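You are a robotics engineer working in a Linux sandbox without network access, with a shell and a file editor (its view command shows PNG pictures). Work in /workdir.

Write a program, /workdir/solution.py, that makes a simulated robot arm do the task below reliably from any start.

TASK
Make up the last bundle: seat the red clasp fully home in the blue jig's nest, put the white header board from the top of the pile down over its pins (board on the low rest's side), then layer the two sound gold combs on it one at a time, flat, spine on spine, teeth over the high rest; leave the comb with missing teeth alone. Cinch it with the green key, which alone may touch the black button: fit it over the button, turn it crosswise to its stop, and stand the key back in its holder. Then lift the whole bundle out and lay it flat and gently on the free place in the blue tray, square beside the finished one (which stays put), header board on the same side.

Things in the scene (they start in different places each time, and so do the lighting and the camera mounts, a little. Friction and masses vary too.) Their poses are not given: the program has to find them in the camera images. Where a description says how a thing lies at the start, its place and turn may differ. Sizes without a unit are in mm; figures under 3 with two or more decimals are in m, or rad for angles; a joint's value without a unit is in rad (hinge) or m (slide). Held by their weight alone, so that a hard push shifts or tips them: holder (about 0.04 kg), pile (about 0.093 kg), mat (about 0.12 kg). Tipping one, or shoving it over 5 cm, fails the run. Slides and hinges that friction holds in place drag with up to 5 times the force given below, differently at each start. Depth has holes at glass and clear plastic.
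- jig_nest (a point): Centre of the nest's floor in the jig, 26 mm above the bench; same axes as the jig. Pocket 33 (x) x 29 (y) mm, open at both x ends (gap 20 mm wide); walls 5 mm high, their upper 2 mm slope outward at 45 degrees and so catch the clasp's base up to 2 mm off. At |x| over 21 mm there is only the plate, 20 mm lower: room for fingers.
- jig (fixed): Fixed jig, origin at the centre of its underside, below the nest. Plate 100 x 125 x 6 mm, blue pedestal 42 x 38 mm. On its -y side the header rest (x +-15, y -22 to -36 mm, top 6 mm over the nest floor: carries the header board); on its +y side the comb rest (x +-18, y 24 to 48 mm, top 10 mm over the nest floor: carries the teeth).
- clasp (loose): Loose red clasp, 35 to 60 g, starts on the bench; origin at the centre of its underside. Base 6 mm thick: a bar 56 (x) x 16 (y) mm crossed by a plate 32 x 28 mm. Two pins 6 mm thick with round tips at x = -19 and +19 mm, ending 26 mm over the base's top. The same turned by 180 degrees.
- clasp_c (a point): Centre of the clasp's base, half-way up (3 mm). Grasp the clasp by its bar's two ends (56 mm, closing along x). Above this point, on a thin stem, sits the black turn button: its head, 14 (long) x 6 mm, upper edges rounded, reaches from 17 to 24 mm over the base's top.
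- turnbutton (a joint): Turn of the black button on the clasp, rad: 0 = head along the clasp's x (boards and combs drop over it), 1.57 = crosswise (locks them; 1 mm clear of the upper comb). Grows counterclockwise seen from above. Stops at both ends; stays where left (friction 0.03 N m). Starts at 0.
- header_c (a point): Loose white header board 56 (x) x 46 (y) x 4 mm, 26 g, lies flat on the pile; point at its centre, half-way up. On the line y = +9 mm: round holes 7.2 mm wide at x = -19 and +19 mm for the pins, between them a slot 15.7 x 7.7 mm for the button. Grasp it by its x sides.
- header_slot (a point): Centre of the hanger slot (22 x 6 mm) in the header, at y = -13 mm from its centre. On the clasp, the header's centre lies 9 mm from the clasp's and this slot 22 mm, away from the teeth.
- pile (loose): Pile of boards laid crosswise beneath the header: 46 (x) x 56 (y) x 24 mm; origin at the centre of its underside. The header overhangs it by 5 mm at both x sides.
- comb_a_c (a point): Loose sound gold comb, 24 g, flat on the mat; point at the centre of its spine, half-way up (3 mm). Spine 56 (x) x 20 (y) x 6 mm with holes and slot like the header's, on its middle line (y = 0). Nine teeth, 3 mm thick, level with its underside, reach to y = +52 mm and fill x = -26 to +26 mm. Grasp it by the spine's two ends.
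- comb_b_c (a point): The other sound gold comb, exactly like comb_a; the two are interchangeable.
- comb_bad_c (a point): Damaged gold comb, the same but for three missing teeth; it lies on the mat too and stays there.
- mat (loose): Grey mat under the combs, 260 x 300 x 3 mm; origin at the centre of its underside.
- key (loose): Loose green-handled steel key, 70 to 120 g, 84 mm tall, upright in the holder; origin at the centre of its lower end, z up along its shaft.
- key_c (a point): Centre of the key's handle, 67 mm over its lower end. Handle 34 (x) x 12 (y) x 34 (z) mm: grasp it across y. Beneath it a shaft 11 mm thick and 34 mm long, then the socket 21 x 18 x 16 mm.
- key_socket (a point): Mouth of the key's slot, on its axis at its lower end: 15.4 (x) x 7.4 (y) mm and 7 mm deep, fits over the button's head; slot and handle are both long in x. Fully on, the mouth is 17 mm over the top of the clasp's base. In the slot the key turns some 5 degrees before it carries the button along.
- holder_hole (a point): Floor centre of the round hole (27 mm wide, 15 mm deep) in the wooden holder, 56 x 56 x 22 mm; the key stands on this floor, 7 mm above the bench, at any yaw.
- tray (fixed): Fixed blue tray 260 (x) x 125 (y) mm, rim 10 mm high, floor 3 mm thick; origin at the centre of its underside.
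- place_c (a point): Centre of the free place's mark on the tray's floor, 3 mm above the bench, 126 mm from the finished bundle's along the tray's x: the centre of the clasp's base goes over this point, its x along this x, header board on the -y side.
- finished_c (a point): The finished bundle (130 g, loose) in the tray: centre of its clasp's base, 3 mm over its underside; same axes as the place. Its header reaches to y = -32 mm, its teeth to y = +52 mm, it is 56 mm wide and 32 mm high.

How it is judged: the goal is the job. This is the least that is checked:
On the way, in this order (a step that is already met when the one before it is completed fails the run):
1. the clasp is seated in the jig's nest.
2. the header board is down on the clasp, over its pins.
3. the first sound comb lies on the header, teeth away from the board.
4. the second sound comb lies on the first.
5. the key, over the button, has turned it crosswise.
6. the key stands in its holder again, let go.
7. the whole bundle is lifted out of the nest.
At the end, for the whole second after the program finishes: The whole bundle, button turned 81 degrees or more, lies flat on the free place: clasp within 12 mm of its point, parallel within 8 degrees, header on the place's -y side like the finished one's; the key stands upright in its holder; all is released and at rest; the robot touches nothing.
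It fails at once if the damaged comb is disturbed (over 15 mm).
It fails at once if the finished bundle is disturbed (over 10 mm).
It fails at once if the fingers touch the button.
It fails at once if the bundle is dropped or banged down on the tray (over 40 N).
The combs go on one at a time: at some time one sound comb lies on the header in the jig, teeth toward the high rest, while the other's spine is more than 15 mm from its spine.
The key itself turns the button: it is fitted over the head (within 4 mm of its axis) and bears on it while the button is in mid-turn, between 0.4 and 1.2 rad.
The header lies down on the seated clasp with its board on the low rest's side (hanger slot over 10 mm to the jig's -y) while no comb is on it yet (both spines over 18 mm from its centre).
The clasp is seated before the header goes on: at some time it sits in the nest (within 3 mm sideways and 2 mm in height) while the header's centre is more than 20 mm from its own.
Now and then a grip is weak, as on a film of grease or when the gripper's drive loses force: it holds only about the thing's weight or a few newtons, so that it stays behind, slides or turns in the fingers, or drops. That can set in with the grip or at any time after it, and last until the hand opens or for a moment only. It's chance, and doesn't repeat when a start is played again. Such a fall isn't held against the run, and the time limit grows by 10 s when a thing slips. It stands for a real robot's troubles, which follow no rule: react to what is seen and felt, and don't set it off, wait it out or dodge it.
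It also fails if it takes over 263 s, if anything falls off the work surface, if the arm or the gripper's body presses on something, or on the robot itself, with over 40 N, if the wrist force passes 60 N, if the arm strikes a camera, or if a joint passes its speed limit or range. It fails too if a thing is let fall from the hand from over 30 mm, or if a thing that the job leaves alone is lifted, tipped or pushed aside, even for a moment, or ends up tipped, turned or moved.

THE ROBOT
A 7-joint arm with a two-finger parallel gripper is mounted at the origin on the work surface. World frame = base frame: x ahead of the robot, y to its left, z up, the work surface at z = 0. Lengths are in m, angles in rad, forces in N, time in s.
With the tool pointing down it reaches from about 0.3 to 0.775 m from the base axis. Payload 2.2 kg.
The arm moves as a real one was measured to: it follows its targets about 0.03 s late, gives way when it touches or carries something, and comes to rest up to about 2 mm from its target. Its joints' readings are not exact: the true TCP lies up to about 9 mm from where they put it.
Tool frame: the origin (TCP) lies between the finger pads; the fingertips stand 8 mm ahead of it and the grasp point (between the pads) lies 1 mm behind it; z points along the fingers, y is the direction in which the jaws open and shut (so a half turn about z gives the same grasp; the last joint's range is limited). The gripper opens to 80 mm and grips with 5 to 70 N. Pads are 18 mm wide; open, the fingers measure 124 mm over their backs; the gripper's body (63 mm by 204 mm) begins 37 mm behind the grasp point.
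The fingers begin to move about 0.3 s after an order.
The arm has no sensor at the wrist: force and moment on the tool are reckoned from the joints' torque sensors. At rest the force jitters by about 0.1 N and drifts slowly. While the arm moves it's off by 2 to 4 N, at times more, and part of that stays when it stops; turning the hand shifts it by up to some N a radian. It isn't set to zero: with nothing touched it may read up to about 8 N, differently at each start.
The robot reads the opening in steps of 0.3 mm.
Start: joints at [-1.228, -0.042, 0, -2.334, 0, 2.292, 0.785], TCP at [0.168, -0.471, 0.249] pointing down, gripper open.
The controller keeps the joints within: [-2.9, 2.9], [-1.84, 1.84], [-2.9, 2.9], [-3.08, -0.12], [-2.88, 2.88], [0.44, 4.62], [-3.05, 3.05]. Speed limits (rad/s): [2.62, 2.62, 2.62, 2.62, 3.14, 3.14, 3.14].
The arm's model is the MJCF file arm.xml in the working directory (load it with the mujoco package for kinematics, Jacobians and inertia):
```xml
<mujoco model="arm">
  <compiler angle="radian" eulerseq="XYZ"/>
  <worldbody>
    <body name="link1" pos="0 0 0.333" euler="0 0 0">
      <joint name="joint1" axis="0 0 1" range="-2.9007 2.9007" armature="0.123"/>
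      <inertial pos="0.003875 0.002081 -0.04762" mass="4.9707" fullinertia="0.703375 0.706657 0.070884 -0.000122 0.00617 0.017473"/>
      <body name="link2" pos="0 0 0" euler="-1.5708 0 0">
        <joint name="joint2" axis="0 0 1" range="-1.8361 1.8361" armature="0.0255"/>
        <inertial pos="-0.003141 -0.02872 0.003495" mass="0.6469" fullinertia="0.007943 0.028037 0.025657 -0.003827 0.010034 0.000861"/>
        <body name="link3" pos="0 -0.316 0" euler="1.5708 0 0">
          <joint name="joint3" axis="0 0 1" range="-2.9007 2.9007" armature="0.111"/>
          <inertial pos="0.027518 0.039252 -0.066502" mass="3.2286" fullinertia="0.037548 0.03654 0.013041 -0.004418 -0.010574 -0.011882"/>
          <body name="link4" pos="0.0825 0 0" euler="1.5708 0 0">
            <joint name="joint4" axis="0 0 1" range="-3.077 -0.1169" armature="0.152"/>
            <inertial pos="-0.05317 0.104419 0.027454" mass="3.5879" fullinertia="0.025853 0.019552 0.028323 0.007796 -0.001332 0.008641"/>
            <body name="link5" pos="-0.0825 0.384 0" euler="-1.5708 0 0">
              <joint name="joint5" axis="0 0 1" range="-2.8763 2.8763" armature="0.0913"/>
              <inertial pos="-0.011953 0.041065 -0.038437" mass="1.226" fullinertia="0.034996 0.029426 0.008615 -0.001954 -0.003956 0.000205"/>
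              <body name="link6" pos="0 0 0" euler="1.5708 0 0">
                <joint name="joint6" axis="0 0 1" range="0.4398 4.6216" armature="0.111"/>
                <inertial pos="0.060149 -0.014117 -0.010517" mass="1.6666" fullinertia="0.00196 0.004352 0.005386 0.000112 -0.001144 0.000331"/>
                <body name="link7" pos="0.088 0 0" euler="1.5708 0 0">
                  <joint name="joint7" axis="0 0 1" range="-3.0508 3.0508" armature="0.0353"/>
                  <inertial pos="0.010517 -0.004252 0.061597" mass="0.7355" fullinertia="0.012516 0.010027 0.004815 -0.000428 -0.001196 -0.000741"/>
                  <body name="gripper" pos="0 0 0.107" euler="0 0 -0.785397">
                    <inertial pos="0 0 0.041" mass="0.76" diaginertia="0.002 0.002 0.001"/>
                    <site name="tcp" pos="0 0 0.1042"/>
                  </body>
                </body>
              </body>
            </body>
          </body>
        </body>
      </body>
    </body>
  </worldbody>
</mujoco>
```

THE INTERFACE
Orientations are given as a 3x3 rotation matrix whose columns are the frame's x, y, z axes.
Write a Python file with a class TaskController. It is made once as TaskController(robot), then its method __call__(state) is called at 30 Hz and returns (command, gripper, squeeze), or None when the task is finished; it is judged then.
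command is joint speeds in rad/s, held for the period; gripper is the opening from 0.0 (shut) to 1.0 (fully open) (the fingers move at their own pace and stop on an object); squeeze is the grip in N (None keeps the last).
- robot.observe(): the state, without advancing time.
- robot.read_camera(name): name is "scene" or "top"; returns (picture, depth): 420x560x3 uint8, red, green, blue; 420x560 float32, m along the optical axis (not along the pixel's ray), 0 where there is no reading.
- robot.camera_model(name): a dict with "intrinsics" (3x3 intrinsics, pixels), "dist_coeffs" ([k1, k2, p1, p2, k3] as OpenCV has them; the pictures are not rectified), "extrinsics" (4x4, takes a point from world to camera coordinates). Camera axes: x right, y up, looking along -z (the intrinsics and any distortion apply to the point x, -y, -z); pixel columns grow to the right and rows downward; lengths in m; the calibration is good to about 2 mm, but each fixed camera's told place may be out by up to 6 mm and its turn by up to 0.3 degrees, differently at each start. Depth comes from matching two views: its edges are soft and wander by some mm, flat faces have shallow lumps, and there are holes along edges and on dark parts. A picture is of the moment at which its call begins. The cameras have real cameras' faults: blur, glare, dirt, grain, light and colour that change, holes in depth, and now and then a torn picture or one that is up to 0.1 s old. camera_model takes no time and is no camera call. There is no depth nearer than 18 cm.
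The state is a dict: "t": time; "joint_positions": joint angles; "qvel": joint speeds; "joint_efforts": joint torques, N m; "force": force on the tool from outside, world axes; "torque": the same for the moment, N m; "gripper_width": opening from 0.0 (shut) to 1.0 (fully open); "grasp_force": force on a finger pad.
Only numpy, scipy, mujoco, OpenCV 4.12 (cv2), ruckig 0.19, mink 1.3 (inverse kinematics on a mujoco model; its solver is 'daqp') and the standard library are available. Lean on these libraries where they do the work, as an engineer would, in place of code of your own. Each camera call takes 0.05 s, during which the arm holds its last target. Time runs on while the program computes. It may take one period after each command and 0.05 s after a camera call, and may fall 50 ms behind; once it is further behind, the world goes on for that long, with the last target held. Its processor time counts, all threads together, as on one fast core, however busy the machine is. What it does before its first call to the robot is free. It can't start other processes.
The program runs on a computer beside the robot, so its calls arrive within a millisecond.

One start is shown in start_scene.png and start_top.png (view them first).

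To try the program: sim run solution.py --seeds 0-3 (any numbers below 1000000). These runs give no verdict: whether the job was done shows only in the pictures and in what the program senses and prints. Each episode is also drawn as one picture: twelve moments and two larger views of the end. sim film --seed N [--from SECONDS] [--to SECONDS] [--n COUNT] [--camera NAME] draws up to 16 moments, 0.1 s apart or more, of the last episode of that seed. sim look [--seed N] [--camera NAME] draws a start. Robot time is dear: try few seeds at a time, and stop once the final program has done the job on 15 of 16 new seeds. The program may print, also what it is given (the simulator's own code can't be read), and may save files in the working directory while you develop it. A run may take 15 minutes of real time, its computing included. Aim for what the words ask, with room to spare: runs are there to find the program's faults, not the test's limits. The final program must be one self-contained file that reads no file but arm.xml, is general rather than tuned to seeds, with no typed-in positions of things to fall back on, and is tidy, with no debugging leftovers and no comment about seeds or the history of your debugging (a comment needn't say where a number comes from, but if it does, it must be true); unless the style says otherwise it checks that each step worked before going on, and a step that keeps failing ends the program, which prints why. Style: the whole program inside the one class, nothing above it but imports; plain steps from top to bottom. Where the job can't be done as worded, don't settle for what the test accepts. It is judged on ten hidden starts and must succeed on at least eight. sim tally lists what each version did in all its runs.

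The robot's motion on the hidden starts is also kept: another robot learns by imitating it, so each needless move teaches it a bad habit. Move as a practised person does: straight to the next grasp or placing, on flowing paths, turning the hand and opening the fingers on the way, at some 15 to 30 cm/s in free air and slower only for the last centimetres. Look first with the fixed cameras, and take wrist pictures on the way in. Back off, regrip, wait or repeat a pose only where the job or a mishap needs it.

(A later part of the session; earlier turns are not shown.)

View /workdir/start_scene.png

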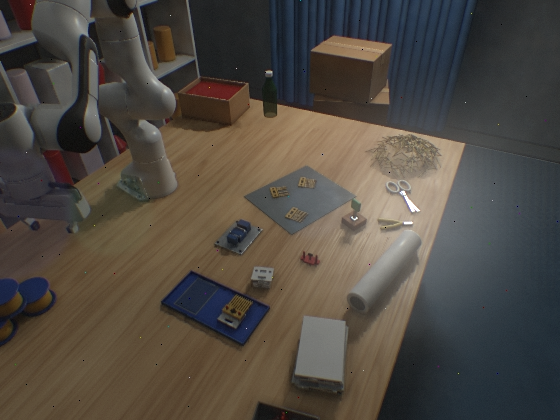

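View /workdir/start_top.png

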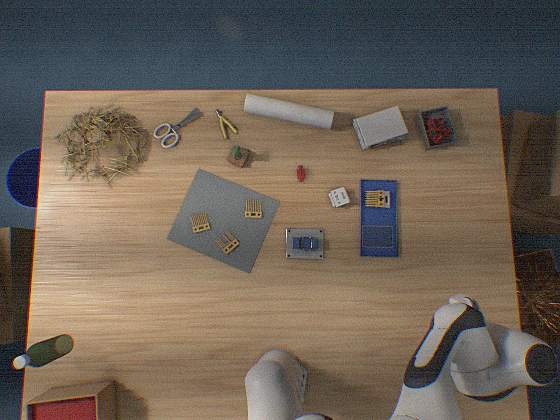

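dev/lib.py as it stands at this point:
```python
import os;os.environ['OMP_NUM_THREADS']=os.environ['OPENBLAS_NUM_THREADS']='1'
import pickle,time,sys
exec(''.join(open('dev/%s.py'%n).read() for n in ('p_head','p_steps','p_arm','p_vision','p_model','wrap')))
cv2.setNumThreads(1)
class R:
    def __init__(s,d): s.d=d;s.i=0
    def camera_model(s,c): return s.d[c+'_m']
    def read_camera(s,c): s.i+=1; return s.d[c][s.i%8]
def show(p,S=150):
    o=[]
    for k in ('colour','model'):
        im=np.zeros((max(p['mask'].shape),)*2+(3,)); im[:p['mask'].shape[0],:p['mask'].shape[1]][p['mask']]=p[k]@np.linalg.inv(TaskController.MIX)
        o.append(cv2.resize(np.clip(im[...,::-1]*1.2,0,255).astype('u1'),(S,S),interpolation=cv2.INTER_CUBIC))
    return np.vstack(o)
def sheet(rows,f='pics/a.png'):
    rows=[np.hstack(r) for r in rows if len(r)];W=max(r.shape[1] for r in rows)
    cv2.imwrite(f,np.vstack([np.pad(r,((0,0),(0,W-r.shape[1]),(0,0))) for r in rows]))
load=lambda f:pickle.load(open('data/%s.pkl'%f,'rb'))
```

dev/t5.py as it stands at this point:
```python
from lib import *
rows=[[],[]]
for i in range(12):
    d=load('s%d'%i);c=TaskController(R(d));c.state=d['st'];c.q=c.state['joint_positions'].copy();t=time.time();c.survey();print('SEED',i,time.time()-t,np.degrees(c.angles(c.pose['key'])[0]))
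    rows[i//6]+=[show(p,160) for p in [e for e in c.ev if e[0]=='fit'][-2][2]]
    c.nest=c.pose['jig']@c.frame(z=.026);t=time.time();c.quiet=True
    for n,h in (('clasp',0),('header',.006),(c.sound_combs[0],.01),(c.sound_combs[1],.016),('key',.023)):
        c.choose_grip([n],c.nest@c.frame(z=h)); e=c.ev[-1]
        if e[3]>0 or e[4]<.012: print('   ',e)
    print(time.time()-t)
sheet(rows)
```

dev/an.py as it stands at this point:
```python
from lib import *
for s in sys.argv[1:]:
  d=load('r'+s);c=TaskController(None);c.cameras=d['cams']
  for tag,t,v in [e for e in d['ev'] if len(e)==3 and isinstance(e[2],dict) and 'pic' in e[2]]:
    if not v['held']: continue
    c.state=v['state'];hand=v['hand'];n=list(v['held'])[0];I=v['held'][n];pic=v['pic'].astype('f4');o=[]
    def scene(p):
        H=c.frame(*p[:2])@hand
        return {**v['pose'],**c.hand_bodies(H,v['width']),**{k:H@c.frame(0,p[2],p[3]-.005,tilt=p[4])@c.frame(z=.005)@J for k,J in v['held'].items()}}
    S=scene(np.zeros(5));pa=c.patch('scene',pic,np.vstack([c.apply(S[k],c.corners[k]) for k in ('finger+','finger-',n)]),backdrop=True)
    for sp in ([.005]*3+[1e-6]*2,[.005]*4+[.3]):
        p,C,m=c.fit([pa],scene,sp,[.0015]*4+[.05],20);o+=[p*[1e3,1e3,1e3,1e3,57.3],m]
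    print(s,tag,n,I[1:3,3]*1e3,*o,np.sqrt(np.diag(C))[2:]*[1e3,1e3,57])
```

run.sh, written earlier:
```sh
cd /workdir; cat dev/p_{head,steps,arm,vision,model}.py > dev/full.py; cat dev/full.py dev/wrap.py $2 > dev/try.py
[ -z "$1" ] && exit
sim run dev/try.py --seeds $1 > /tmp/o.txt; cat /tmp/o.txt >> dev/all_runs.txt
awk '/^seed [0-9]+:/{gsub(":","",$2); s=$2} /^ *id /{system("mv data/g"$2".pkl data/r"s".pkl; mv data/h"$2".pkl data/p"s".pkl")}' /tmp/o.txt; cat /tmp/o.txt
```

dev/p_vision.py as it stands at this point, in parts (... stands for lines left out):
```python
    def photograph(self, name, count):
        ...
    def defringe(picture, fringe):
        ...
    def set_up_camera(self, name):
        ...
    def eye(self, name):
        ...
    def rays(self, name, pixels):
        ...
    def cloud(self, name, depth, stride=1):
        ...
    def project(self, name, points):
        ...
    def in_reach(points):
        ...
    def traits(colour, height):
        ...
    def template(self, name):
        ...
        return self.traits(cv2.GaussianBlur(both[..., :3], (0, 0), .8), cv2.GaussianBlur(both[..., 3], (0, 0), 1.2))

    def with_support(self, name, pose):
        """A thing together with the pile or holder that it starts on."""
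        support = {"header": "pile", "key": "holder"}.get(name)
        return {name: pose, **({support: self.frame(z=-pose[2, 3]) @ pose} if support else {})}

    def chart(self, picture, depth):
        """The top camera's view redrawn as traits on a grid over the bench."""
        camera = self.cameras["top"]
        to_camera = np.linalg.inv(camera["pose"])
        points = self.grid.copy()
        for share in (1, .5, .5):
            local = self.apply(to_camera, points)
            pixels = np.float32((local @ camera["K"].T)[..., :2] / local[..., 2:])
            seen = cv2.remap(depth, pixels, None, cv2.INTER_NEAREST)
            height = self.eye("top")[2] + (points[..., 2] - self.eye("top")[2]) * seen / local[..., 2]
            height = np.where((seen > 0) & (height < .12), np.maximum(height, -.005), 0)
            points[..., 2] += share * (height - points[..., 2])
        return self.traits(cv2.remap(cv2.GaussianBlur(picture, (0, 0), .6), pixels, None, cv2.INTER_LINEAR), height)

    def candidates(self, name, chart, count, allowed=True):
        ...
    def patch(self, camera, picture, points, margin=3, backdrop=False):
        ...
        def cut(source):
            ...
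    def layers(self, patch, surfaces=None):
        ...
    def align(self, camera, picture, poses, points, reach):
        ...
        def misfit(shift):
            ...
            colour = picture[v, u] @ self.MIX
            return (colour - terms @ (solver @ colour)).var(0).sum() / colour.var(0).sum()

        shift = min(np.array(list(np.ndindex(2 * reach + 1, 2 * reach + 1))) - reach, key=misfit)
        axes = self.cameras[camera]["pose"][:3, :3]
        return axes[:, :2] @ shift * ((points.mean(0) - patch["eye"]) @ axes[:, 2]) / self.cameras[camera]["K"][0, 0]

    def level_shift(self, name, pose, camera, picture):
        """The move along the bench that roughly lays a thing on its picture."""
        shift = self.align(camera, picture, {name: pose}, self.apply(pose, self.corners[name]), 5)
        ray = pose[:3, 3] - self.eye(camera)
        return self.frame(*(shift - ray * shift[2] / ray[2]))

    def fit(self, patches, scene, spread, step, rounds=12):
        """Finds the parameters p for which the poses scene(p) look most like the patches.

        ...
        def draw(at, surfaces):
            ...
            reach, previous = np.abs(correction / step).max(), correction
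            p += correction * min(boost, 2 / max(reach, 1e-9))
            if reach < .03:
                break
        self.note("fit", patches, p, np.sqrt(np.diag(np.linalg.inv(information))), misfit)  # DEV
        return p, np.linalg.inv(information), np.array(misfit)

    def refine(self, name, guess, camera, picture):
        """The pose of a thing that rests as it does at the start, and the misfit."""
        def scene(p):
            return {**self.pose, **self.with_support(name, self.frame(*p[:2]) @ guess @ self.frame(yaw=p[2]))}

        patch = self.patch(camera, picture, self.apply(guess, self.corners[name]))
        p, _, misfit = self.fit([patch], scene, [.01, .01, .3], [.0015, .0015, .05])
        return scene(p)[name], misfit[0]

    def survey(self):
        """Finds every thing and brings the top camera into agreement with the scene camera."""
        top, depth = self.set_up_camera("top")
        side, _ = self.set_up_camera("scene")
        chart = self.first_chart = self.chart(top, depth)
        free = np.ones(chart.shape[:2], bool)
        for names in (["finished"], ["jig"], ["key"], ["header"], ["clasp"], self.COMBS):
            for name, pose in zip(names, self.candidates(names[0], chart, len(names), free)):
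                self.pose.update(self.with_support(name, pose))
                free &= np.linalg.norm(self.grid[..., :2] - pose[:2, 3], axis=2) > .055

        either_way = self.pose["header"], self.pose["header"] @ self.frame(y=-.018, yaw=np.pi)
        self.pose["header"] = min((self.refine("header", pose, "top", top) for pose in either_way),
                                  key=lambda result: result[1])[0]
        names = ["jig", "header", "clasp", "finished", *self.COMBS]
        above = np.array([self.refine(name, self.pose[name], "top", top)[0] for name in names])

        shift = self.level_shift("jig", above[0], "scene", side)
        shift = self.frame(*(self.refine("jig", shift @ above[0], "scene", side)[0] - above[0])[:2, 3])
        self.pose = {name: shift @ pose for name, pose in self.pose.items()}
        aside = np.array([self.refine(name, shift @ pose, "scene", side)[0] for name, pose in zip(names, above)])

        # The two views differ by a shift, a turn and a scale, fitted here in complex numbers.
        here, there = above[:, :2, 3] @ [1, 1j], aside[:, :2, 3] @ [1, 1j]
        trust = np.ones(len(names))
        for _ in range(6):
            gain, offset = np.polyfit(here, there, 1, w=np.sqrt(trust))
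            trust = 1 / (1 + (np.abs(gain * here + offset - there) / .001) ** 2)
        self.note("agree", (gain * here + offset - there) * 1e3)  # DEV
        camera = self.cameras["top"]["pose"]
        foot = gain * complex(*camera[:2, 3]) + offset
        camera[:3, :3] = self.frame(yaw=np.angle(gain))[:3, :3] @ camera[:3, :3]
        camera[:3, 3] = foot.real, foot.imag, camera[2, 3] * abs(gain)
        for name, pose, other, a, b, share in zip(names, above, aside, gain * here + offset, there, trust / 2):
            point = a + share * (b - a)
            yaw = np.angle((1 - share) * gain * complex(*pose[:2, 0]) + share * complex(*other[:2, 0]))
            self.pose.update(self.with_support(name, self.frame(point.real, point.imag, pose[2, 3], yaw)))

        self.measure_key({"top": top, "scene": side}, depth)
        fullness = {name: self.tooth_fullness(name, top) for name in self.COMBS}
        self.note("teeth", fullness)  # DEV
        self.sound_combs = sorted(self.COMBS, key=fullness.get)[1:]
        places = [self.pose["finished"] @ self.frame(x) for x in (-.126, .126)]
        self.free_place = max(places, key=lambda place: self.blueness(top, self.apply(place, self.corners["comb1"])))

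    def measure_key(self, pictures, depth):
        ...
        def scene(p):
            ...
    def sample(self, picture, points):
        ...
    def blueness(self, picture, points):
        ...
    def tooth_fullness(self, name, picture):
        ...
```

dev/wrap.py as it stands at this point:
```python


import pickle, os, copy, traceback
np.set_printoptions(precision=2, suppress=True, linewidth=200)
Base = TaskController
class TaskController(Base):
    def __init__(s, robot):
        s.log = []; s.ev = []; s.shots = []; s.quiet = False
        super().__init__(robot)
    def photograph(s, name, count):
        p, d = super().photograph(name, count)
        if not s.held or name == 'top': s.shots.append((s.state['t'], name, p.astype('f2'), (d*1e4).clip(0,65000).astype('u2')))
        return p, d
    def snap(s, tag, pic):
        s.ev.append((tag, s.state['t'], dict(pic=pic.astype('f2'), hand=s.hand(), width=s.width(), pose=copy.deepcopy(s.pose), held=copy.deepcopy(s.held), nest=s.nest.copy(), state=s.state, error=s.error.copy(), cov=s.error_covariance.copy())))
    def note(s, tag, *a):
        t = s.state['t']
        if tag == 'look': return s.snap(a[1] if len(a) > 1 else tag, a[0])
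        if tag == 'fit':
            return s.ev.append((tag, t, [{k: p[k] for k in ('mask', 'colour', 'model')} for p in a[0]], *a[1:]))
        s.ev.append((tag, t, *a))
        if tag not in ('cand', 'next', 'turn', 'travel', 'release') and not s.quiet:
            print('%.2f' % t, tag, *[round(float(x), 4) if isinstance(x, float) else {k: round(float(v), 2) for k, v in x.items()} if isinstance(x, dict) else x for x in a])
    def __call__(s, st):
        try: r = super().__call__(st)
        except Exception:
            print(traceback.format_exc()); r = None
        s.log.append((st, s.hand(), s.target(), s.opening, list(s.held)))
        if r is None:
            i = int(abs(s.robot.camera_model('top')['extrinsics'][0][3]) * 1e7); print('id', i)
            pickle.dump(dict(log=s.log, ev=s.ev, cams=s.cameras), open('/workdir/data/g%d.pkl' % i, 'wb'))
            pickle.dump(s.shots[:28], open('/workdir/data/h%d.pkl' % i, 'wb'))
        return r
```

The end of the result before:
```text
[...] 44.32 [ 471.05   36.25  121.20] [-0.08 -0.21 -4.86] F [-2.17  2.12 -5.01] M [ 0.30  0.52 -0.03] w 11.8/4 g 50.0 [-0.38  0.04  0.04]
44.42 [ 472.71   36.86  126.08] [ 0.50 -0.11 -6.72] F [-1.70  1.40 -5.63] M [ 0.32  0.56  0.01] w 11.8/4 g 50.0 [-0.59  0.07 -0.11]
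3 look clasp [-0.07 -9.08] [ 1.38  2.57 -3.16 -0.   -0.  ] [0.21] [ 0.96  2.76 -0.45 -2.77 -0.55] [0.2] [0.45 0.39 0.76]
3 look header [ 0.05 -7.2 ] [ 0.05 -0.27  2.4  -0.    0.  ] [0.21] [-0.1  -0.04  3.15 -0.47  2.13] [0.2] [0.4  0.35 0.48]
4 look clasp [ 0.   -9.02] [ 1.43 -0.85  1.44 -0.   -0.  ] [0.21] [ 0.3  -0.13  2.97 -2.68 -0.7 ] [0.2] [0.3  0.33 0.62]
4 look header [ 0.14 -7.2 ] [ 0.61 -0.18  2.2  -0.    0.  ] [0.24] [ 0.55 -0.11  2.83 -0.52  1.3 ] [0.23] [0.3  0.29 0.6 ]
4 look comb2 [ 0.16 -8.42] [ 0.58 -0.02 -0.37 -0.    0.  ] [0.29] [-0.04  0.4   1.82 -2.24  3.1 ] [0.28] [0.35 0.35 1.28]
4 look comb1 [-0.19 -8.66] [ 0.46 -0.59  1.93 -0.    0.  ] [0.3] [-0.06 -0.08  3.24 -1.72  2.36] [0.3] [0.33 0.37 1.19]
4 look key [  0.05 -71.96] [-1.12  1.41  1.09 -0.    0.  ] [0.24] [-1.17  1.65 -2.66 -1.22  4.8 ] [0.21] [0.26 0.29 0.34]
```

```bash
cd /workdir; cat > dev/turn.py <<'E'
from lib import *
for s in sys.argv[1:]:
    d=load('r'+s);T=[e for e in d['ev'] if e[0]=='turn'];S={l[0]['t']:l[0] for l in d['log']}
    print(s,' '.join('%.0f:%.2f'%(np.degrees(e[3]),S[e[1]]['joint_efforts'][6]) for e in T[::2]))
E
python dev/turn.py 4
python - <<'E'
s=open('dev/p_vision.py').read()
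a=s.index("        either_way =");b=s.index("        # The two views differ")
s=s[:a]+'''        jig, _ = self.refine("jig", self.pose["jig"], "top", top)
        shift = self.level_shift("jig", jig, "scene", side)
        views = [(jig, self.refine("jig", shift @ jig, "scene", side)[0])]
        shift = self.frame(*(views[0][1] - jig)[:2, 3])
        names = ["jig", "header", "clasp", "finished", *self.COMBS]
        for name in names[1:]:
            options = []
            for guess in self.lookalikes(name, self.pose[name]):
                above, misfit = self.refine(name, guess, "top", top)
                aside, other_misfit = self.refine(name, shift @ above, "scene", side, shift)
                options.append((misfit * other_misfit, above, aside))
            self.note("options", name, np.array([o[0] for o in options]))  # DEV
            views.append(min(options, key=lambda option: option[0])[1:])
        above, aside = np.swapaxes(views, 0, 1)
        self.pose = {name: shift @ pose for name, pose in self.pose.items()}

'''+s[b:]
s=s.replace('''camera, picture):
        """The pose of a thing that rests as it does at the start, and the misfit."""
        def scene(p):
            return {**self.pose, **''','''camera, picture, shift=np.eye(4)):
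        """The pose of a thing that rests as it does at the start, and the misfit. `shift` moves all others."""
        others = {n: shift @ pose for n, pose in self.pose.items()}

        def scene(p):
            return {**others, **''')
s=s.replace("    def chart(",'''    def lookalikes(self, name, pose):
        """The poses in which a thing covers nearly the same ground: the header's two and a comb's four."""
        middle, count = {"header": (-.009, 2), "comb": (.021, 4)}.get(name.rstrip("123"), (0, 1))
        return [pose @ self.frame(y=middle, yaw=2 * np.pi * i / count) @ self.frame(y=-middle) for i in range(count)]

    def chart(''')
open('dev/p_vision.py','w').write(s)
E
cat > dev/t5.py <<'E'
from lib import *
import multiprocessing as mp,io,contextlib
def f(i):
  with contextlib.redirect_stdout(io.StringIO()) as o:
    d=load('s%d'%i);c=TaskController(R(d));c.state=d['st'];t=time.time();c.survey();print('SEED',i,time.time()-t)
  L=[]
  for n in c.COMBS+['header']:
    c.refine(n,c.pose[n],'top',c.cameras['top']['first']);L.append(show(c.ev[-1][2][0],120))
  return o.getvalue(),L
r=mp.Pool(4).map(f,range(12));print(''.join(x[0] for x in r))
sheet([sum([x[1] for x in r[i:i+4]],[]) for i in (0,4,8)])
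E
python dev/t5.py | grep -vE "clasp|finished" | sed 's/0.00 options//' | tr '\n' ' ' | sed 's/SEED [0-9]* [0-9.]*/&\n/g'
```

View /workdir/pics/a.png

```text
4 0:-0.13 0:-0.09 1:-0.14 2:-0.15 4:-0.22 8:0.02 12:-0.07 17:-0.08 22:-0.06 27:-0.06 31:-0.05 36:-0.08 41:-0.02 46:0.01 51:-0.07 56:-0.04 61:-0.01 66:0.09 71:0.01 75:0.01 78:0.06 80:-0.01 82:-0.14 83:-0.29 84:-0.26 85:-0.31 86:-0.28 87:-0.21 88:-0.15 89:-0.13 90:-0.27 91:-0.20 91:-0.12 92:-0.22 93:-0.25 94:-0.15 95:-0.06 96:-0.11 97:-0.16 98:-0.15 99:-0.11 100:-0.08 101:-0.16 102:-0.25 103:-0.19 104:-0.16 105:-0.25 106:-0.14 107:-0.12 108:-0.21
 header [0.08 0.18]  comb1 [0.23 0.42 0.35 0.41]  comb2 [0.12 0.37 0.3  0.33]  comb3 [0.25 0.38 0.4  0.38] 0.00 agree [-0.86+0.84j  0.05-0.04j -0.21-0.28j  0.57+0.1j  -0.17-0.02j -0.1 -0.47j  0.42+0.37j] 0.00 teeth {'comb1': 0.92, 'comb2': 0.87, 'comb3': 0.2} SEED 0 4.982930898666382
  header [0.08 0.15]  comb1 [0.1  0.22 0.23 0.25]  comb2 [0.2  0.29 0.31 0.28]  comb3 [0.35 0.33 0.41 0.23] 0.00 agree [-1.53+0.47j  0.42-0.28j -0.49-0.38j  0.5 +0.27j  0.13+0.2j   0.28-0.48j -1.2 +1.6j ] 0.00 teeth {'comb1': 0.93, 'comb2': 0.2, 'comb3': 0.92} SEED 1 4.208024263381958
  header [0.25 0.25]  comb1 [0.21 0.39 0.37 0.35]  comb2 [0.36 0.12 0.33 0.28]  comb3 [0.21 0.4  0.38 0.35] 0.00 agree [-0.25-0.23j  4.31+0.63j -0.72-0.59j  0.41+0.1j  -0.27+1.01j  0.74+0.22j -0.36-0.27j] 0.00 teeth {'comb1': 0.87, 'comb2': 0.92, 'comb3': 0.07} SEED 2 4.378663539886475
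  header [0.08 0.18]  comb1 [0.12 0.28 0.27 0.26]  comb2 [0.29 0.25 0.26 0.1 ]  comb3 [0.27 0.39 0.41 0.35] 0.00 agree [-0.19-0.29j  0.15-0.02j -0.29-0.33j  0.15+0.3j  -0.07+0.38j  0.06-0.03j  0.13-0.02j] 0.00 teeth {'comb1': 0.9, 'comb2': 0.89, 'comb3': 0.13} SEED 3 4.47016716003418
  header [0.1  0.18]  comb1 [0.21 0.35 0.32 0.33]  comb2 [0.14 0.3  0.28 0.28]  comb3 [0.22 0.35 0.34 0.32] 0.00 agree [-0.45+0.1j  -0.42+0.04j -0.15+0.32j  0.64-0.23j  0.11-0.44j  0.22+0.22j  0.13-0.08j] 0.00 teeth {'comb1': 0.9, 'comb2': 0.9, 'comb3': 0.15} SEED 4 4.277493476867676
  header [0.17 0.09]  comb1 [0.21 0.36 0.35 0.35]  comb2 [0.18 0.29 0.29 0.29]  comb3 [0.1  0.27 0.24 0.23] 0.00 agree [ 0.15+1.17j -0.  -0.63j -0.38+0.63j  0.1 -0.2j   0.38-0.07j  0.1 -0.69j -0.39+0.34j] 0.00 teeth {'comb1': 0.93, 'comb2': 0.1, 'comb3': 0.92} SEED 5 4.254112005233765
  header [0.1  0.19]  comb1 [0.11 0.31 0.28 0.3 ]  comb2 [0.18 0.33 0.35 0.32]  comb3 [0.3  0.47 0.41 0.48] 0.00 agree [-0.05-0.15j -0.2 -0.29j  0.13-0.1j   0.19+0.36j -0.41+0.j    0.07-0.08j  0.25+0.32j] 0.00 teeth {'comb1': 0.9, 'comb2': 0.17, 'comb3': 0.92} SEED 6 4.111280202865601
  header [0.11 0.2 ]  comb1 [0.11 0.29 0.29 0.31]  comb2 [0.12 0.3  0.29 0.33]  comb3 [0.18 0.34 0.32 0.28] 0.00 agree [-0.39-0.14j  0.1 +0.02j  0.12-0.5j   0.2 +0.39j  0.21-0.13j -0.05-0.01j -0.19+0.34j] 0.00 teeth {'comb1': 0.9, 'comb2': 0.91, 'comb3': 0.19} SEED 7 5.803938150405884
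  header [0.09 0.18]  comb1 [0.13 0.33 0.33 0.37]  comb2 [0.19 0.37 0.37 0.35]  comb3 [0.38 0.45 0.27 0.46] 0.00 agree [-0.03+0.49j -0.35-0.46j -0.27-0.38j  0.39+0.36j  0.3 +0.07j  0.03+0.05j -0.09-0.13j] 0.00 teeth {'comb1': 0.86, 'comb2': 0.14, 'comb3': 0.94} SEED 8 4.235984563827515
  header [0.07 0.15]  comb1 [0.11 0.27 0.26 0.27]  comb2 [0.12 0.31 0.28 0.35]  comb3 [0.21 0.33 0.34 0.31] 0.00 agree [-0.12+1.74j  0.16+0.06j -0.73-0.15j  0.27-0.15j -0.23-0.41j  0.13-0.19j  0.18+0.29j] 0.00 teeth {'comb1': 0.92, 'comb2': 0.89, 'comb3': 0.14} SEED 9 4.041297435760498
  header [0.1  0.19]  comb1 [0.13 0.33 0.27 0.31]  comb2 [0.19 0.32 0.34 0.31]  comb3 [0.29 0.09 0.26 0.25] 0.00 agree [-0.51+0.34j -0.33-0.11j  0.57-1.1j   0.44+0.48j -0.15-0.23j  0.08-0.25j  0.26+0.54j] 0.00 teeth {'comb1': 0.95, 'comb2': 0.14, 'comb3': 0.91} SEED 10 4.0067102909088135
  header [0.09 0.18]  comb1 [0.1  0.3  0.24 0.27]  comb2 [0.13 0.3  0.24 0.27]  comb3 [0.26 0.38 0.38 0.37] 0.00 agree [-0.77+1.3j   0.11-0.75j -0.64+0.24j  0.36-0.02j -0.02-0.05j  0.21+0.32j  0.14-0.33j] 0.00 teeth {'comb1': 0.92, 'comb2': 0.92, 'comb3': 0.19} SEED 11 4.752224922180176
```

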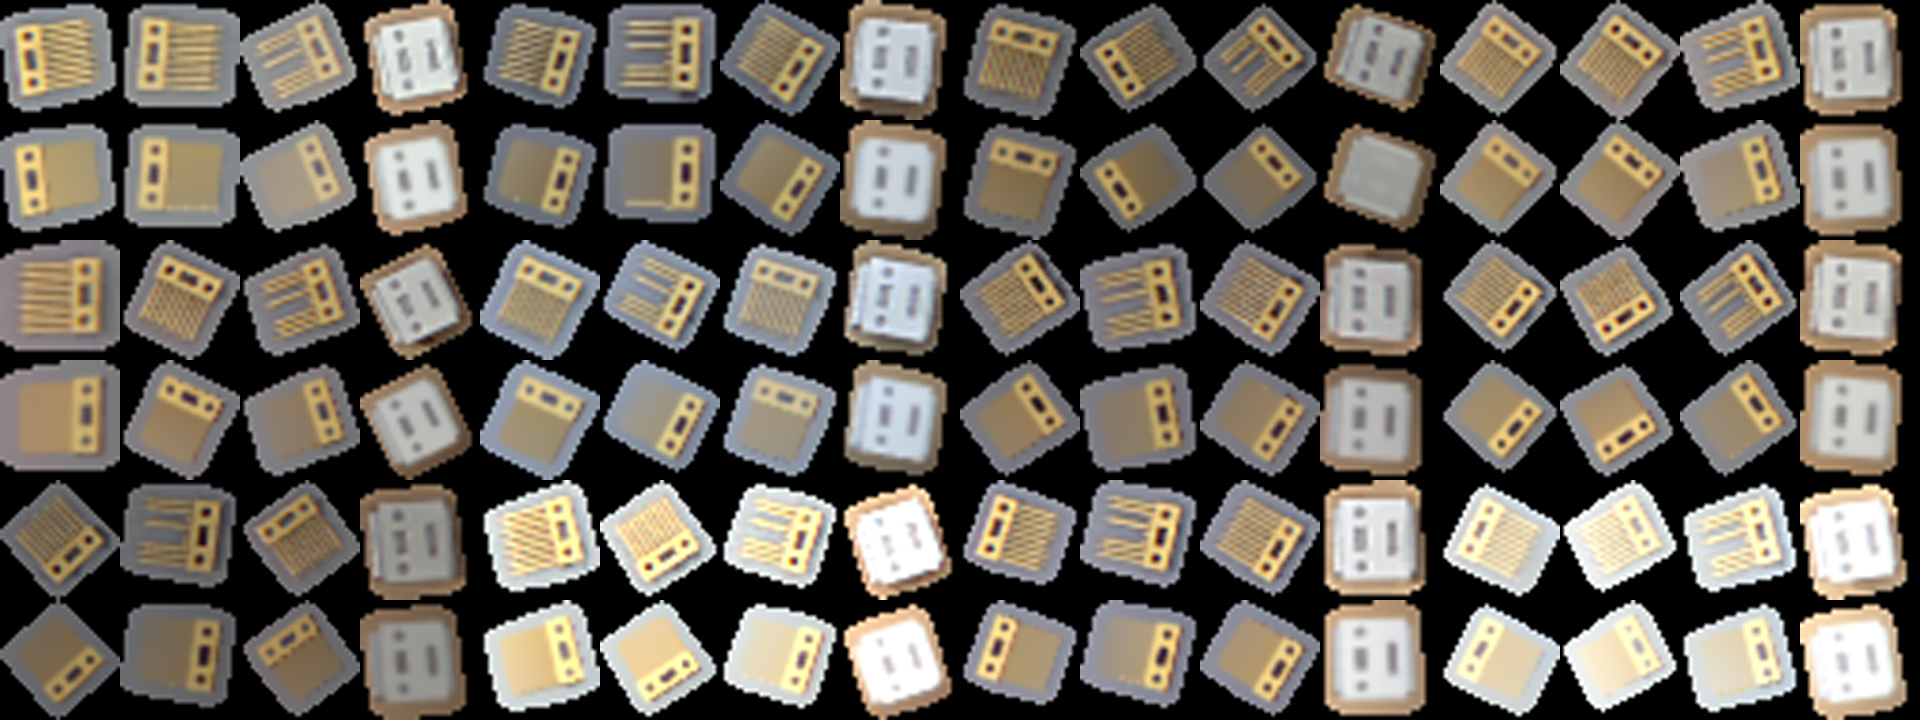

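```bash
cd /workdir; sed -i 's/"header": (-.009, 2)/"header": (-.009, 4)/; s/the header.s two and a comb.s four/its quarter turns, for header and combs/' dev/p_vision.py
python - <<'E'
s=open('dev/wrap.py').read()
s=s.replace("        s.ev.append((tag, t, *a))\n","        s.ev.append((tag, t, *a))\n        if tag in getattr(s,'SNAP',()): s.snap(tag, Base.photograph(s,'scene',3)[0])\n");open('dev/wrap.py','w').write(s)
E
cat > dev/x_turn.py <<'E'
    SNAP=('closed','seated')
    def turn_key(s):
        start, first = s.target(), s.hand()
        for a,b in ((0,1.2),(1.2,1.6),(1.6,1.9),(1.9,2.15)):
            for angle in a+s.profile(b-a,.5,2):
                yield s.drive(start @ s.frame(yaw=angle), settle=False)
                s.note("turn", angle, s.angles(np.linalg.inv(first) @ s.hand())[0], 0)
                if abs(s.state['joint_efforts'][6])>1: break
            yield from s.hold(10,False); print(angle,s.state['joint_efforts'][6],s.state['force'],s.width())
            s.snap('turned', Base.photograph(s,'scene',3)[0])
            if abs(s.state['joint_efforts'][6])>.7: break
        yield from s.glide(start @ s.frame(yaw=1.55))
E
bash dev/run.sh 10 dev/x_turn.py; python dev/turn.py 10; python dev/an.py 10; cat > dev/snaps.py <<'E'
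from lib import *
L=[]
for s in sys.argv[2:]:
  d=load('r'+s);c=TaskController(None);c.cameras=d['cams']
  for tag,t,v in [e for e in d['ev'] if len(e)==3 and isinstance(e[2],dict) and 'pic' in e[2]]:
    if not eval(sys.argv[1]): continue
    p=v['hand']@next(iter(v['held'].values()),np.eye(4));u=c.project('scene',p[:3,3])[0]
    im=cv2.resize(np.clip(cv2.getRectSubPix(v['pic'].astype('u1'),(50,50),tuple(u.round()+.5))[...,::-1]*1.4,0,255).astype('u1'),(400,400),interpolation=cv2.INTER_CUBIC)
    L.append(cv2.putText(im,'%s %s %.1f'%(s,tag,t),(4,16),0,.6,(0,255,255)))
sheet([L[i:i+5] for i in range(0,len(L),5)])
E
python dev/snaps.py "t>36" 10
```

View /workdir/pics/a.png

```text
seed 10: ran (62.36 s, 1.52 s of it while the program computed)
  peaks (forces smoothed over 0.04 s; joint_speed as a share of its limit): {'wrist_N': 12.92, 'joint_speed': 0.73}
  printed:
    0.00 options header [0.1  0.21 0.19 0.21]
    0.00 options clasp [0.1]
    0.00 options finished [0.13]
    0.00 options comb1 [0.13 0.33 0.26 0.32]
    0.00 options comb2 [0.19 0.32 0.33 0.32]
    0.00 options comb3 [0.29 0.09 0.25 0.24]
    0.00 agree [-0.55+0.19j -0.1 -0.31j  0.84-1.13j  0.15+1.08j -0.35-0.18j  0.24-0.27j  0.38+0.68j]
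    0.00 teeth {'comb1': 0.94, 'comb2': 0.14, 'comb3': 0.91}
    0.00 grip clasp 0.0 0.016 [0.79 2.   2.72]
    4.80 saw [ 6.26 -1.95] 0.0
    4.80 learn [ 6.26 -1.95] [6.1  4.55]
    6.50 press -0.063 15.8399 [ 0.05 -0.14]
    6.60 learn [3.14] [3.49]
    7.53 closed clasp 0.0549 46.9689
    10.40 saw [ 2.02 -3.12] -3.9223
    10.40 learn [ 2.02 -3.12] [1.81 1.3 ]
    11.38 press 4.5731 10.8963 [0.69 0.34]
    11.61 insert clasp 0 0 True 3.6972
    12.51 press 2.3272 11.6099 [-0.71  0.58]
    12.68 insert clasp 0 1 True 3.1819
    13.61 press 1.7962 10.6567 [-0.19  0.16]
    13.74 insert clasp 0 -1 True 4.5752
    14.71 press 3.3765 11.5781 [0.31 0.28]
    14.91 insert clasp 1 0 True 3.8034
    15.91 press 3.0303 10.4936 [0.05 0.97]
    16.11 insert clasp -1 0 True 2.5593
    17.11 press 3.5154 10.5355 [0.05 0.04]
    17.31 insert clasp 1 1 True 3.8693
    18.38 press 1.1489 12.0313 [-0.88  0.63]
    18.51 insert clasp -1 1 True -0.3405
    18.51 seated clasp [-2.64  2.06 -0.34]
    19.09 grip header 0.0 0.0085 [2.72 2.15 2.72]
    21.36 closed header 0.0546 50.0076
    23.19 saw [ 0.07 -0.75] -1.8716
    23.19 learn [ 0.07 -0.75] [0.83 0.8 ]
    24.62 press 1.0587 10.2787 [0.4  0.26]
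    24.76 insert header 0 0 True -0.0764
    24.76 seated header [0.39 0.3  5.92]
    25.34 grip comb3 0.0 0.0082 [ 2.72  0.26 -0.42]
    28.01 press 0.0363 13.0705 [0.11 0.03]
    28.11 learn [1.92] [1.15]
    28.68 closed comb3 0.0549 49.9808
    30.64 saw [ 0.05 -0.35] 0.169
    30.64 learn [ 0.05 -0.35] [0.73 0.71]
    32.14 press 3.5487 11.0432 [0.44 0.41]
    32.34 insert comb3 0 0 True -0.2582
    32.34 seated comb3 [0.39 0.43 9.74]
    32.92 grip comb1 0.0 0.0089 [-0.42  0.3   2.72]
    35.52 press 1.5238 5.707 [0.14 0.08]
    35.66 learn [0.75] [0.82]
    36.23 closed comb1 0.0549 49.9967
    38.92 saw [ 0.17 -0.25] 1.9004
    38.92 learn [ 0.17 -0.25] [0.69 0.68]
    40.31 press 2.9137 10.2601 [0.29 0.35]
    40.48 insert comb1 0 0 True -0.3463
    40.48 seated comb1 [ 0.35  0.43 15.65]
    41.06 grip key 0.0 0.02 [ 2.73  0.62  1.15 -0.65]
    43.76 closed key 0.0118 50.0198
    45.66 saw [-0.2   0.48] 0.3785
    45.66 learn [-0.2   0.48] [0.69 0.69]
    46.83 press 3.7223 10.3914 [ 0.79 -0.05]
    47.02 insert key 0 0 True -0.5552
    47.02 seated key [ 0.95  0.11 22.44]
    1.1999999999999997 0.845370151584942 [2.94 6.69 3.52] 0.011803229813664598
    54.09 press 5.9502 11.1649 [ 0.82 -0.01]
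    54.36 insert key 0 0 True -0.1427
    54.79 grip clasp 0.0 0.0134 [ 0.62 -0.42 -1.2 ]
    57.02 closed clasp 0.0555 46.8267
    59.61 press 1.3818 9.2528 [ 0.34 -0.2 ]
    The bundle lies in the tray after 61.0 s.
    id 316348
seed 10 drawn, picture: /workdir/pics/film_20_10.png
1 run
10 -0:-0.56 0:-0.73 0:-0.82 1:-0.70 2:-0.91 3:-0.58 5:-0.59 7:-0.49 9:-0.47 10:-0.55 12:-0.86 14:-0.55 16:-0.36 18:-0.45 20:-0.06 22:-0.57 24:-0.59 26:-0.24 28:-0.38 29:-0.20 31:-0.05 33:-0.06 35:0.12 37:0.18 39:0.28 41:0.03 43:0.42 45:-0.00 47:0.03 49:0.06 50:-0.02 52:-0.01 54:0.51 56:0.34 58:0.34 60:0.23 62:0.67 64:0.51 66:0.64 67:0.74 68:0.63 68:0.68 69:0.69 69:0.81
10 look clasp [ 0.14 -8.97] [ 4.46 -1.57 -3.97 -0.    0.  ] [0.21] [ 3.85 -1.01 -4.09 -1.66  2.61] [0.21] [0.37 0.41 0.9 ]
10 seated clasp [-3.78 -8.97] [ 0.61 -0.71  0.03 -0.    0.  ] [0.22] [ 0.14 -0.52 -0.7  -1.59  0.62] [0.2] [0.36 0.37 0.75]
10 look header [-0.14 -7.15] [ 0.74 -0.67 -1.75 -0.   -0.  ] [0.22] [ 0.36  0.13 -2.83 -1.32 -2.04] [0.21] [0.31 0.34 0.52]
10 seated header [-2.01 -7.15] [ 1.07 -0.39  1.09 -0.   -0.  ] [0.24] [-0.07  0.38 -0.51 -2.35 -1.5 ] [0.23] [0.29 0.36 0.62]
10 look comb3 [-0.29 -8.68] [ 0.74 -0.73  0.38 -0.   -0.  ] [0.28] [-0.06  0.15  1.18 -1.59 -0.07] [0.27] [0.41 0.41 1.41]
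10 seated comb3 [-0.12 -8.68] [ 0.85 -0.63  0.14 -0.    0.  ] [0.29] [ 0.4  -0.26  0.81 -1.    4.88] [0.28] [0.34 0.4  1.96]
10 look comb1 [-0.33 -8.47] [ 0.26 -0.09  1.9  -0.    0.  ] [0.28] [-0.39  0.34  0.77 -1.26 -0.35] [0.28] [0.42 0.38 1.31]
10 seated comb1 [ 1.57 -8.47] [ 0.4  -0.4   0.17 -0.    0.  ] [0.28] [-0.14 -0.08 -1.21 -2.4  -0.51] [0.28] [0.7  0.54 1.72]
10 look key [  0.01 -72.  ] [-0.68  0.44  0.37  0.    0.  ] [0.27] [-0.82 -0.04 -0.99  0.9   2.22] [0.27] [0.49 0.47 0.56]
10 seated key [  0.39 -72.  ] [-0.36  0.06 -0.47 -0.    0.  ] [0.32] [-0.43  0.14 -4.62 -1.01  5.38] [0.32] [0.55 0.55 0.72]
10 turned key [  0.39 -72.  ] [-0.71 -0.87  0.4   0.   -0.  ] [0.33] [ 0.11 -1.91  1.8   1.69 -2.76] [0.33] [0.41 0.49 0.61]
```

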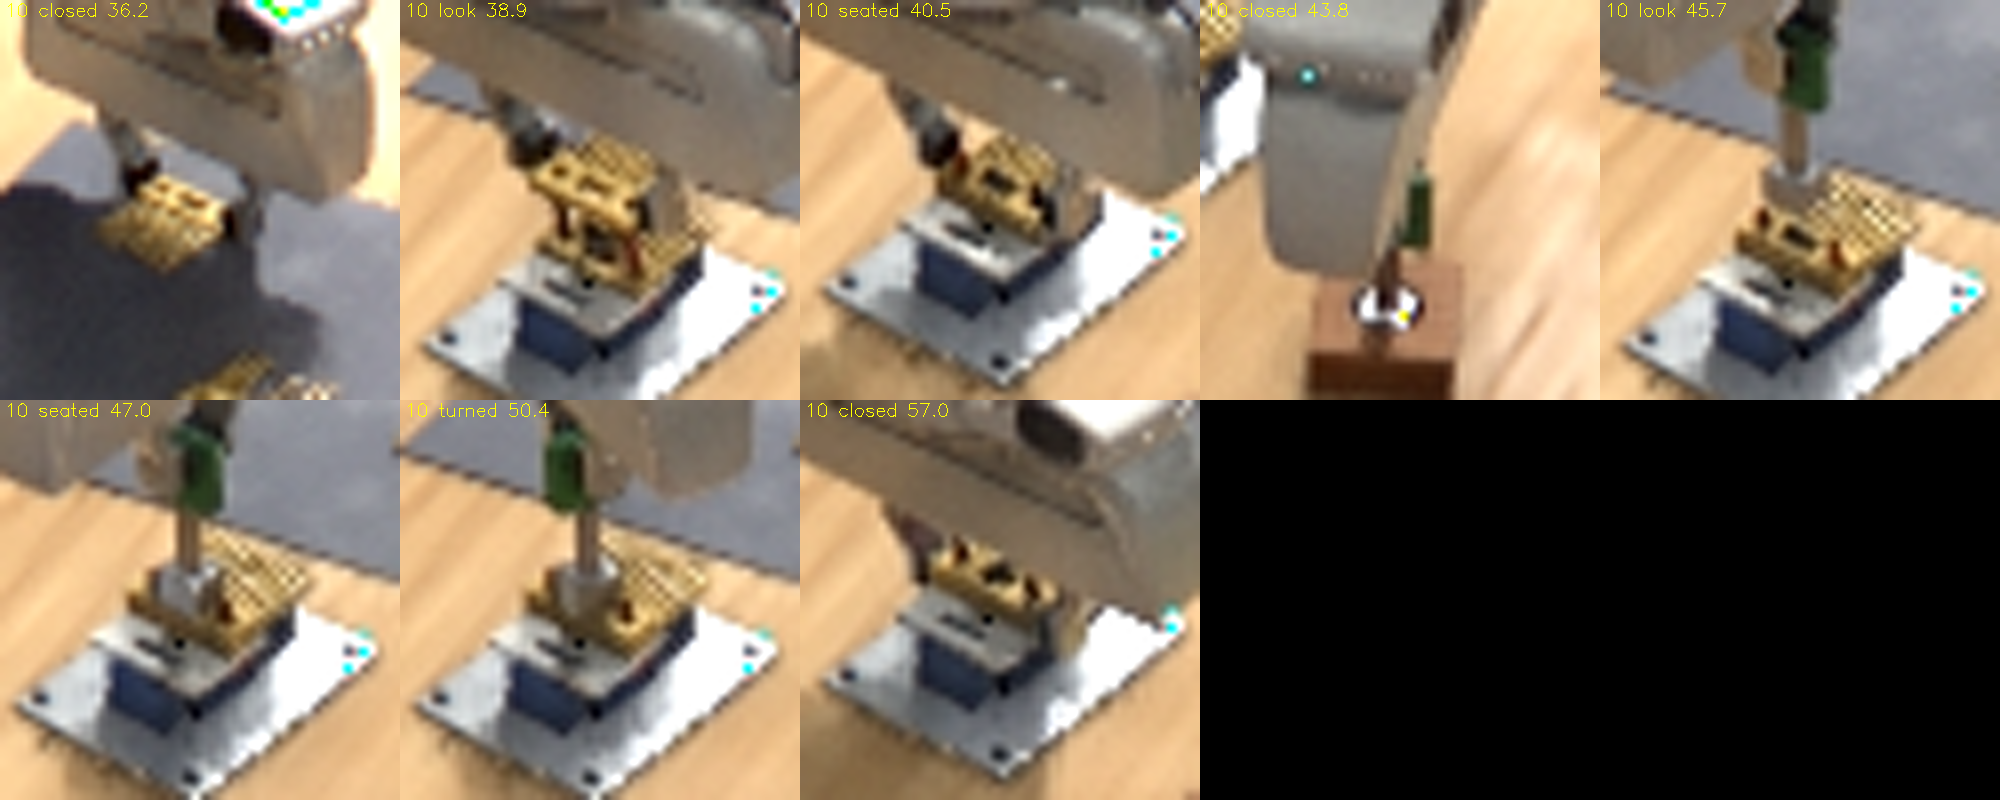

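```bash
cd /workdir; sed -i "s/S\[e\[1\]\]\['joint_efforts'\]\[6\]/1e3*(e[2]-e[3])/" dev/turn.py; python dev/turn.py 4 10; cat > dev/an.py <<'E'
from lib import *
for s in sys.argv[1:]:
  d=load(s if s[0]=='c' else 'r'+s);c=TaskController(None);c.cameras=d['cams']
  if 'first' not in c.cameras['scene']: c.cameras['scene']['first']=load('r10')['cams']['scene']['first']
  for tag,t,v in [e for e in d['ev'] if len(e)==3 and isinstance(e[2],dict) and 'pic' in e[2]]:
    c.state=v['state'];hand=v['hand'];pic=v['pic'].astype('f4');pose=dict(v['pose']);parts={k:hand@J for k,J in v['held'].items()}
    if tag=='closed':
        n=min([k for k in pose if k not in('pile','jig','holder')],key=lambda k:np.linalg.norm((pose[k]-hand)[:2,3]));parts={n:pose.pop(n)}
    r=hand[:3,3]-c.eye('scene');r/=np.linalg.norm(r);u=np.cross(r,[0,0,1]);u/=np.linalg.norm(u);A=np.array([u,np.cross(u,r)])
    def scene(p): return {**pose,**c.hand_bodies(c.frame(*p[:2]@A)@hand,v['width']),**{k:c.frame(*p[2:]@A)@J for k,J in parts.items()}}
    S=scene(np.zeros(4));pa=c.patch('scene',pic,np.vstack([c.apply(S[k],c.corners[k]) for k in ('finger+','finger-',*parts)]),backdrop=True)
    p,C,m=c.fit([pa],scene,[.005]*4,[.0015]*4,20);o=''
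    if tag=='seated':
        T=list(parts.values())[0];o=(A@np.r_[(T-pose['jig'])[:2,3],0]+p[2:])*1e3
    e=(hand-c.hand())[:3,3]
    print(s,tag,list(parts),'yaw %.0f'%np.degrees(c.angles(hand)[0]),(hand[:3,3]*1e3).round(),'ez %.1f'%(e[2]*1e3),'hand abs',(A@e+p[:2])*1e3,'part-hand',(p[2:]-p[:2])*1e3,'part',p[2:]*1e3,o)
E
python dev/an.py cal10 10 4 3
```

```text
4 0:0.10 0:0.56 1:3.13 2:7.02 4:12.16 8:16.60 12:20.14 17:22.35 22:22.47 27:22.57 31:22.52 36:22.56 41:22.51 46:22.54 51:22.53 56:22.51 61:22.51 66:22.10 71:20.30 75:16.94 78:12.02 80:7.68 82:4.80 83:3.53 84:3.42 85:3.39 86:3.43 87:3.47 88:3.46 89:3.51 90:3.50 91:3.53 91:3.52 92:3.55 93:3.57 94:3.58 95:3.60 96:3.59 97:3.60 98:3.67 99:3.66 100:3.68 101:3.71 102:3.71 103:3.73 104:3.71 105:3.77 106:3.78 107:4.04 108:4.29
10 -0:0.07 0:0.33 0:1.23 1:3.10 2:5.43 3:7.36 5:8.64 7:9.20 9:9.37 10:9.66 12:9.99 14:10.16 16:10.44 18:10.45 20:10.45 22:10.40 24:10.45 26:10.42 28:10.40 29:10.37 31:10.41 33:10.35 35:10.41 37:10.36 39:10.36 41:10.31 43:10.34 45:10.37 47:10.32 49:10.31 50:10.31 52:10.33 54:10.30 56:10.27 58:10.30 60:10.25 62:10.20 64:9.74 66:8.56 67:6.82 68:4.56 68:2.76 69:1.54 69:1.24
cal10 cal [] yaw -29 [ 600. -130.  110.] ez 0.0 hand abs [6.32 0.32] part-hand [-6.32 -0.32] part [0. 0.] 
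cal10 cal [] yaw -9 [ 600. -130.  110.] ez 0.0 hand abs [6.53 0.53] part-hand [-6.53 -0.53] part [0. 0.] 
cal10 cal [] yaw 11 [ 600. -130.  110.] ez 0.0 hand abs [6.13 0.64] part-hand [-6.13 -0.64] part [0. 0.] 
cal10 cal [] yaw 34 [ 600. -130.  110.] ez 0.0 hand abs [1.03 0.36] part-hand [-1.03 -0.36] part [0. 0.] 
cal10 cal [] yaw 57 [ 600. -130.  110.] ez 0.0 hand abs [6.05 0.86] part-hand [-6.05 -0.86] part [0. 0.] 
cal10 cal [] yaw 80 [ 600. -130.  110.] ez 0.0 hand abs [5.87 0.81] part-hand [-5.87 -0.81] part [0. 0.] 
cal10 look [] yaw 10 [ 695. -133.   64.] ez 0.0 hand abs [6.21 1.72] part-hand [-6.21 -1.72] part [0. 0.] 
cal10 cal ['clasp'] yaw -29 [ 600. -130.  110.] ez 4.9 hand abs [6.55 0.43] part-hand [6.23 2.25] part [ 5.08 -0.5 ] 
cal10 cal ['clasp'] yaw -9 [ 600. -130.  110.] ez 4.9 hand abs [6.49 0.79] part-hand [4.04 3.24] part [2.83 0.85] 
cal10 cal ['clasp'] yaw 11 [ 600. -130.  110.] ez 4.9 hand abs [6.16 0.66] part-hand [2.11 4.15] part [0.58 1.63] 
cal10 cal ['clasp'] yaw 34 [ 600. -130.  110.] ez 4.9 hand abs [6.17 0.46] part-hand [-1.6   4.58] part [-3.11  1.88] 
cal10 cal ['clasp'] yaw 57 [ 600. -130.  110.] ez 4.9 hand abs [6.51 0.75] part-hand [-3.33  3.34] part [-4.49  0.93] 
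cal10 cal ['clasp'] yaw 80 [ 600. -130.  110.] ez 4.9 hand abs [6.42 0.46] part-hand [-3.47  0.05] part [-4.71 -2.64] 
10 look [] yaw -170 [ 695. -133.   64.] ez 0.0 hand abs [6.39 1.78] part-hand [-6.39 -1.78] part [0. 0.] 
10 closed ['clasp'] yaw -170 [ 694. -133.    9.] ez 4.2 hand abs [6.5  0.55] part-hand [0.44 1.77] part [0.48 0.81] 
10 look ['clasp'] yaw 168 [460.  70.  52.] ez 3.0 hand abs [ 9.13 -0.59] part-hand [3.06 0.68] part [ 5.92 -1.04] 
10 seated ['clasp'] yaw 168 [457.  68.  35.] ez 1.8 hand abs [ 8.86 -0.86] part-hand [ 0.92 -1.4 ] part [ 0.72 -1.65] [0.08 0.4 ]
10 closed ['header'] yaw -177 [495. -79.  31.] ez 2.4 hand abs [ 7.24 -1.18] part-hand [ 2.6  -0.31] part [ 2.38 -0.5 ] 
10 look ['header'] yaw 168 [458.  70.  77.] ez 2.0 hand abs [ 9.12 -0.4 ] part-hand [ 1.84 -0.04] part [ 2.06 -0.19] 
10 seated ['header'] yaw 168 [458.  69.  39.] ez 1.6 hand abs [ 9.25 -0.63] part-hand [ 0.78 -1.74] part [ 0.82 -1.53] [ 0.39 -0.21]
10 closed ['comb3'] yaw -29 [378. 227.  12.] ez 2.5 hand abs [10.81 -1.26] part-hand [ 1.59 -0.46] part [ 1.64 -1.25] 
10 look ['comb3'] yaw -12 [458.  71.  79.] ez 2.9 hand abs [ 9.03 -0.44] part-hand [ 1.02 -0.7 ] part [ 1.06 -0.75] 
10 seated ['comb3'] yaw -12 [459.  71.  44.] ez 2.8 hand abs [ 9.45 -1.04] part-hand [ 0.47 -0.56] part [ 0.77 -0.79] [0.76 0.54]
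10 closed ['comb1'] yaw -16 [402. 421.  11.] ez 4.1 hand abs [9.78 0.88] part-hand [2.93 0.57] part [ 0.98 -0.35] 
10 look ['comb1'] yaw 168 [459.  71.  78.] ez 2.9 hand abs [ 9.21 -0.22] part-hand [-0.79 -1.3 ] part [-0.69 -1.15] 
10 seated ['comb1'] yaw 168 [459.  73.  50.] ez 2.8 hand abs [ 9.18 -0.59] part-hand [ 0.59 -1.49] part [ 0.44 -1.43] [ 0.77 -0.12]
10 closed ['key'] yaw -81 [608.  -4.  79.] ez 3.9 hand abs [5.56 4.79] part-hand [ 1.93 -4.84] part [-0.63 -0.65] 
10 look ['key'] yaw -102 [459.  71. 141.] ez 3.2 hand abs [8.16 0.3 ] part-hand [0.56 0.37] part [-0.06  0.49] 
10 seated ['key'] yaw -102 [459.  71. 120.] ez 3.1 hand abs [8.64 0.25] part-hand [-0.39  0.02] part [-0.59  0.22] [0.35 1.07]
10 turned ['key'] yaw -33 [459.  72. 120.] ez 3.1 hand abs [ 7.78 -0.18] part-hand [0.4  0.81] part [-0.65  0.58] 
10 closed ['clasp'] yaw -12 [458.  72.  35.] ez 2.7 hand abs [ 9.5  -0.86] part-hand [1.89 1.43] part [2.12 1.45] 
4 look [] yaw -11 [589. -38.  64.] ez 0.0 hand abs [1.58 0.99] part-hand [-1.58 -0.99] part [0. 0.] 
4 look ['clasp'] yaw -15 [471.  35.  52.] ez 3.5 hand abs [2.21 0.45] part-hand [ 1.7  -0.28] part [ 2.14 -0.74] 
4 look ['header'] yaw -14 [471.  35.  77.] ez 3.3 hand abs [2.67 0.19] part-hand [1.82 0.73] part [2.28 0.39] 
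4 look ['comb2'] yaw -14 [471.  36.  78.] ez 3.4 hand abs [2.61 0.48] part-hand [ 0.23 -0.63] part [ 0.47 -0.6 ] 
4 look ['comb1'] yaw -15 [471.  36.  78.] ez 3.3 hand abs [2.36 0.31] part-hand [2.3  0.06] part [ 2.14 -0.03] 
4 look ['key'] yaw -105 [471.  36. 141.] ez 3.5 hand abs [2.23 2.12] part-hand [ 0.38 -1.12] part [0.38 0.18] 
3 look [] yaw -116 [ 652. -226.   64.] ez 0.0 hand abs [2.11 5.36] part-hand [-2.11 -5.36] part [0. 0.] 
3 look ['clasp'] yaw 3 [500. 109.  52.] ez 3.6 hand abs [4.14 6.12] part-hand [-0.3  -2.35] part [ 1.81 -1.18] 
3 look ['header'] yaw 3 [500. 109.  77.] ez 4.2 hand abs [3.73 5.97] part-hand [1.88 0.74] part [1.48 0.89]
```

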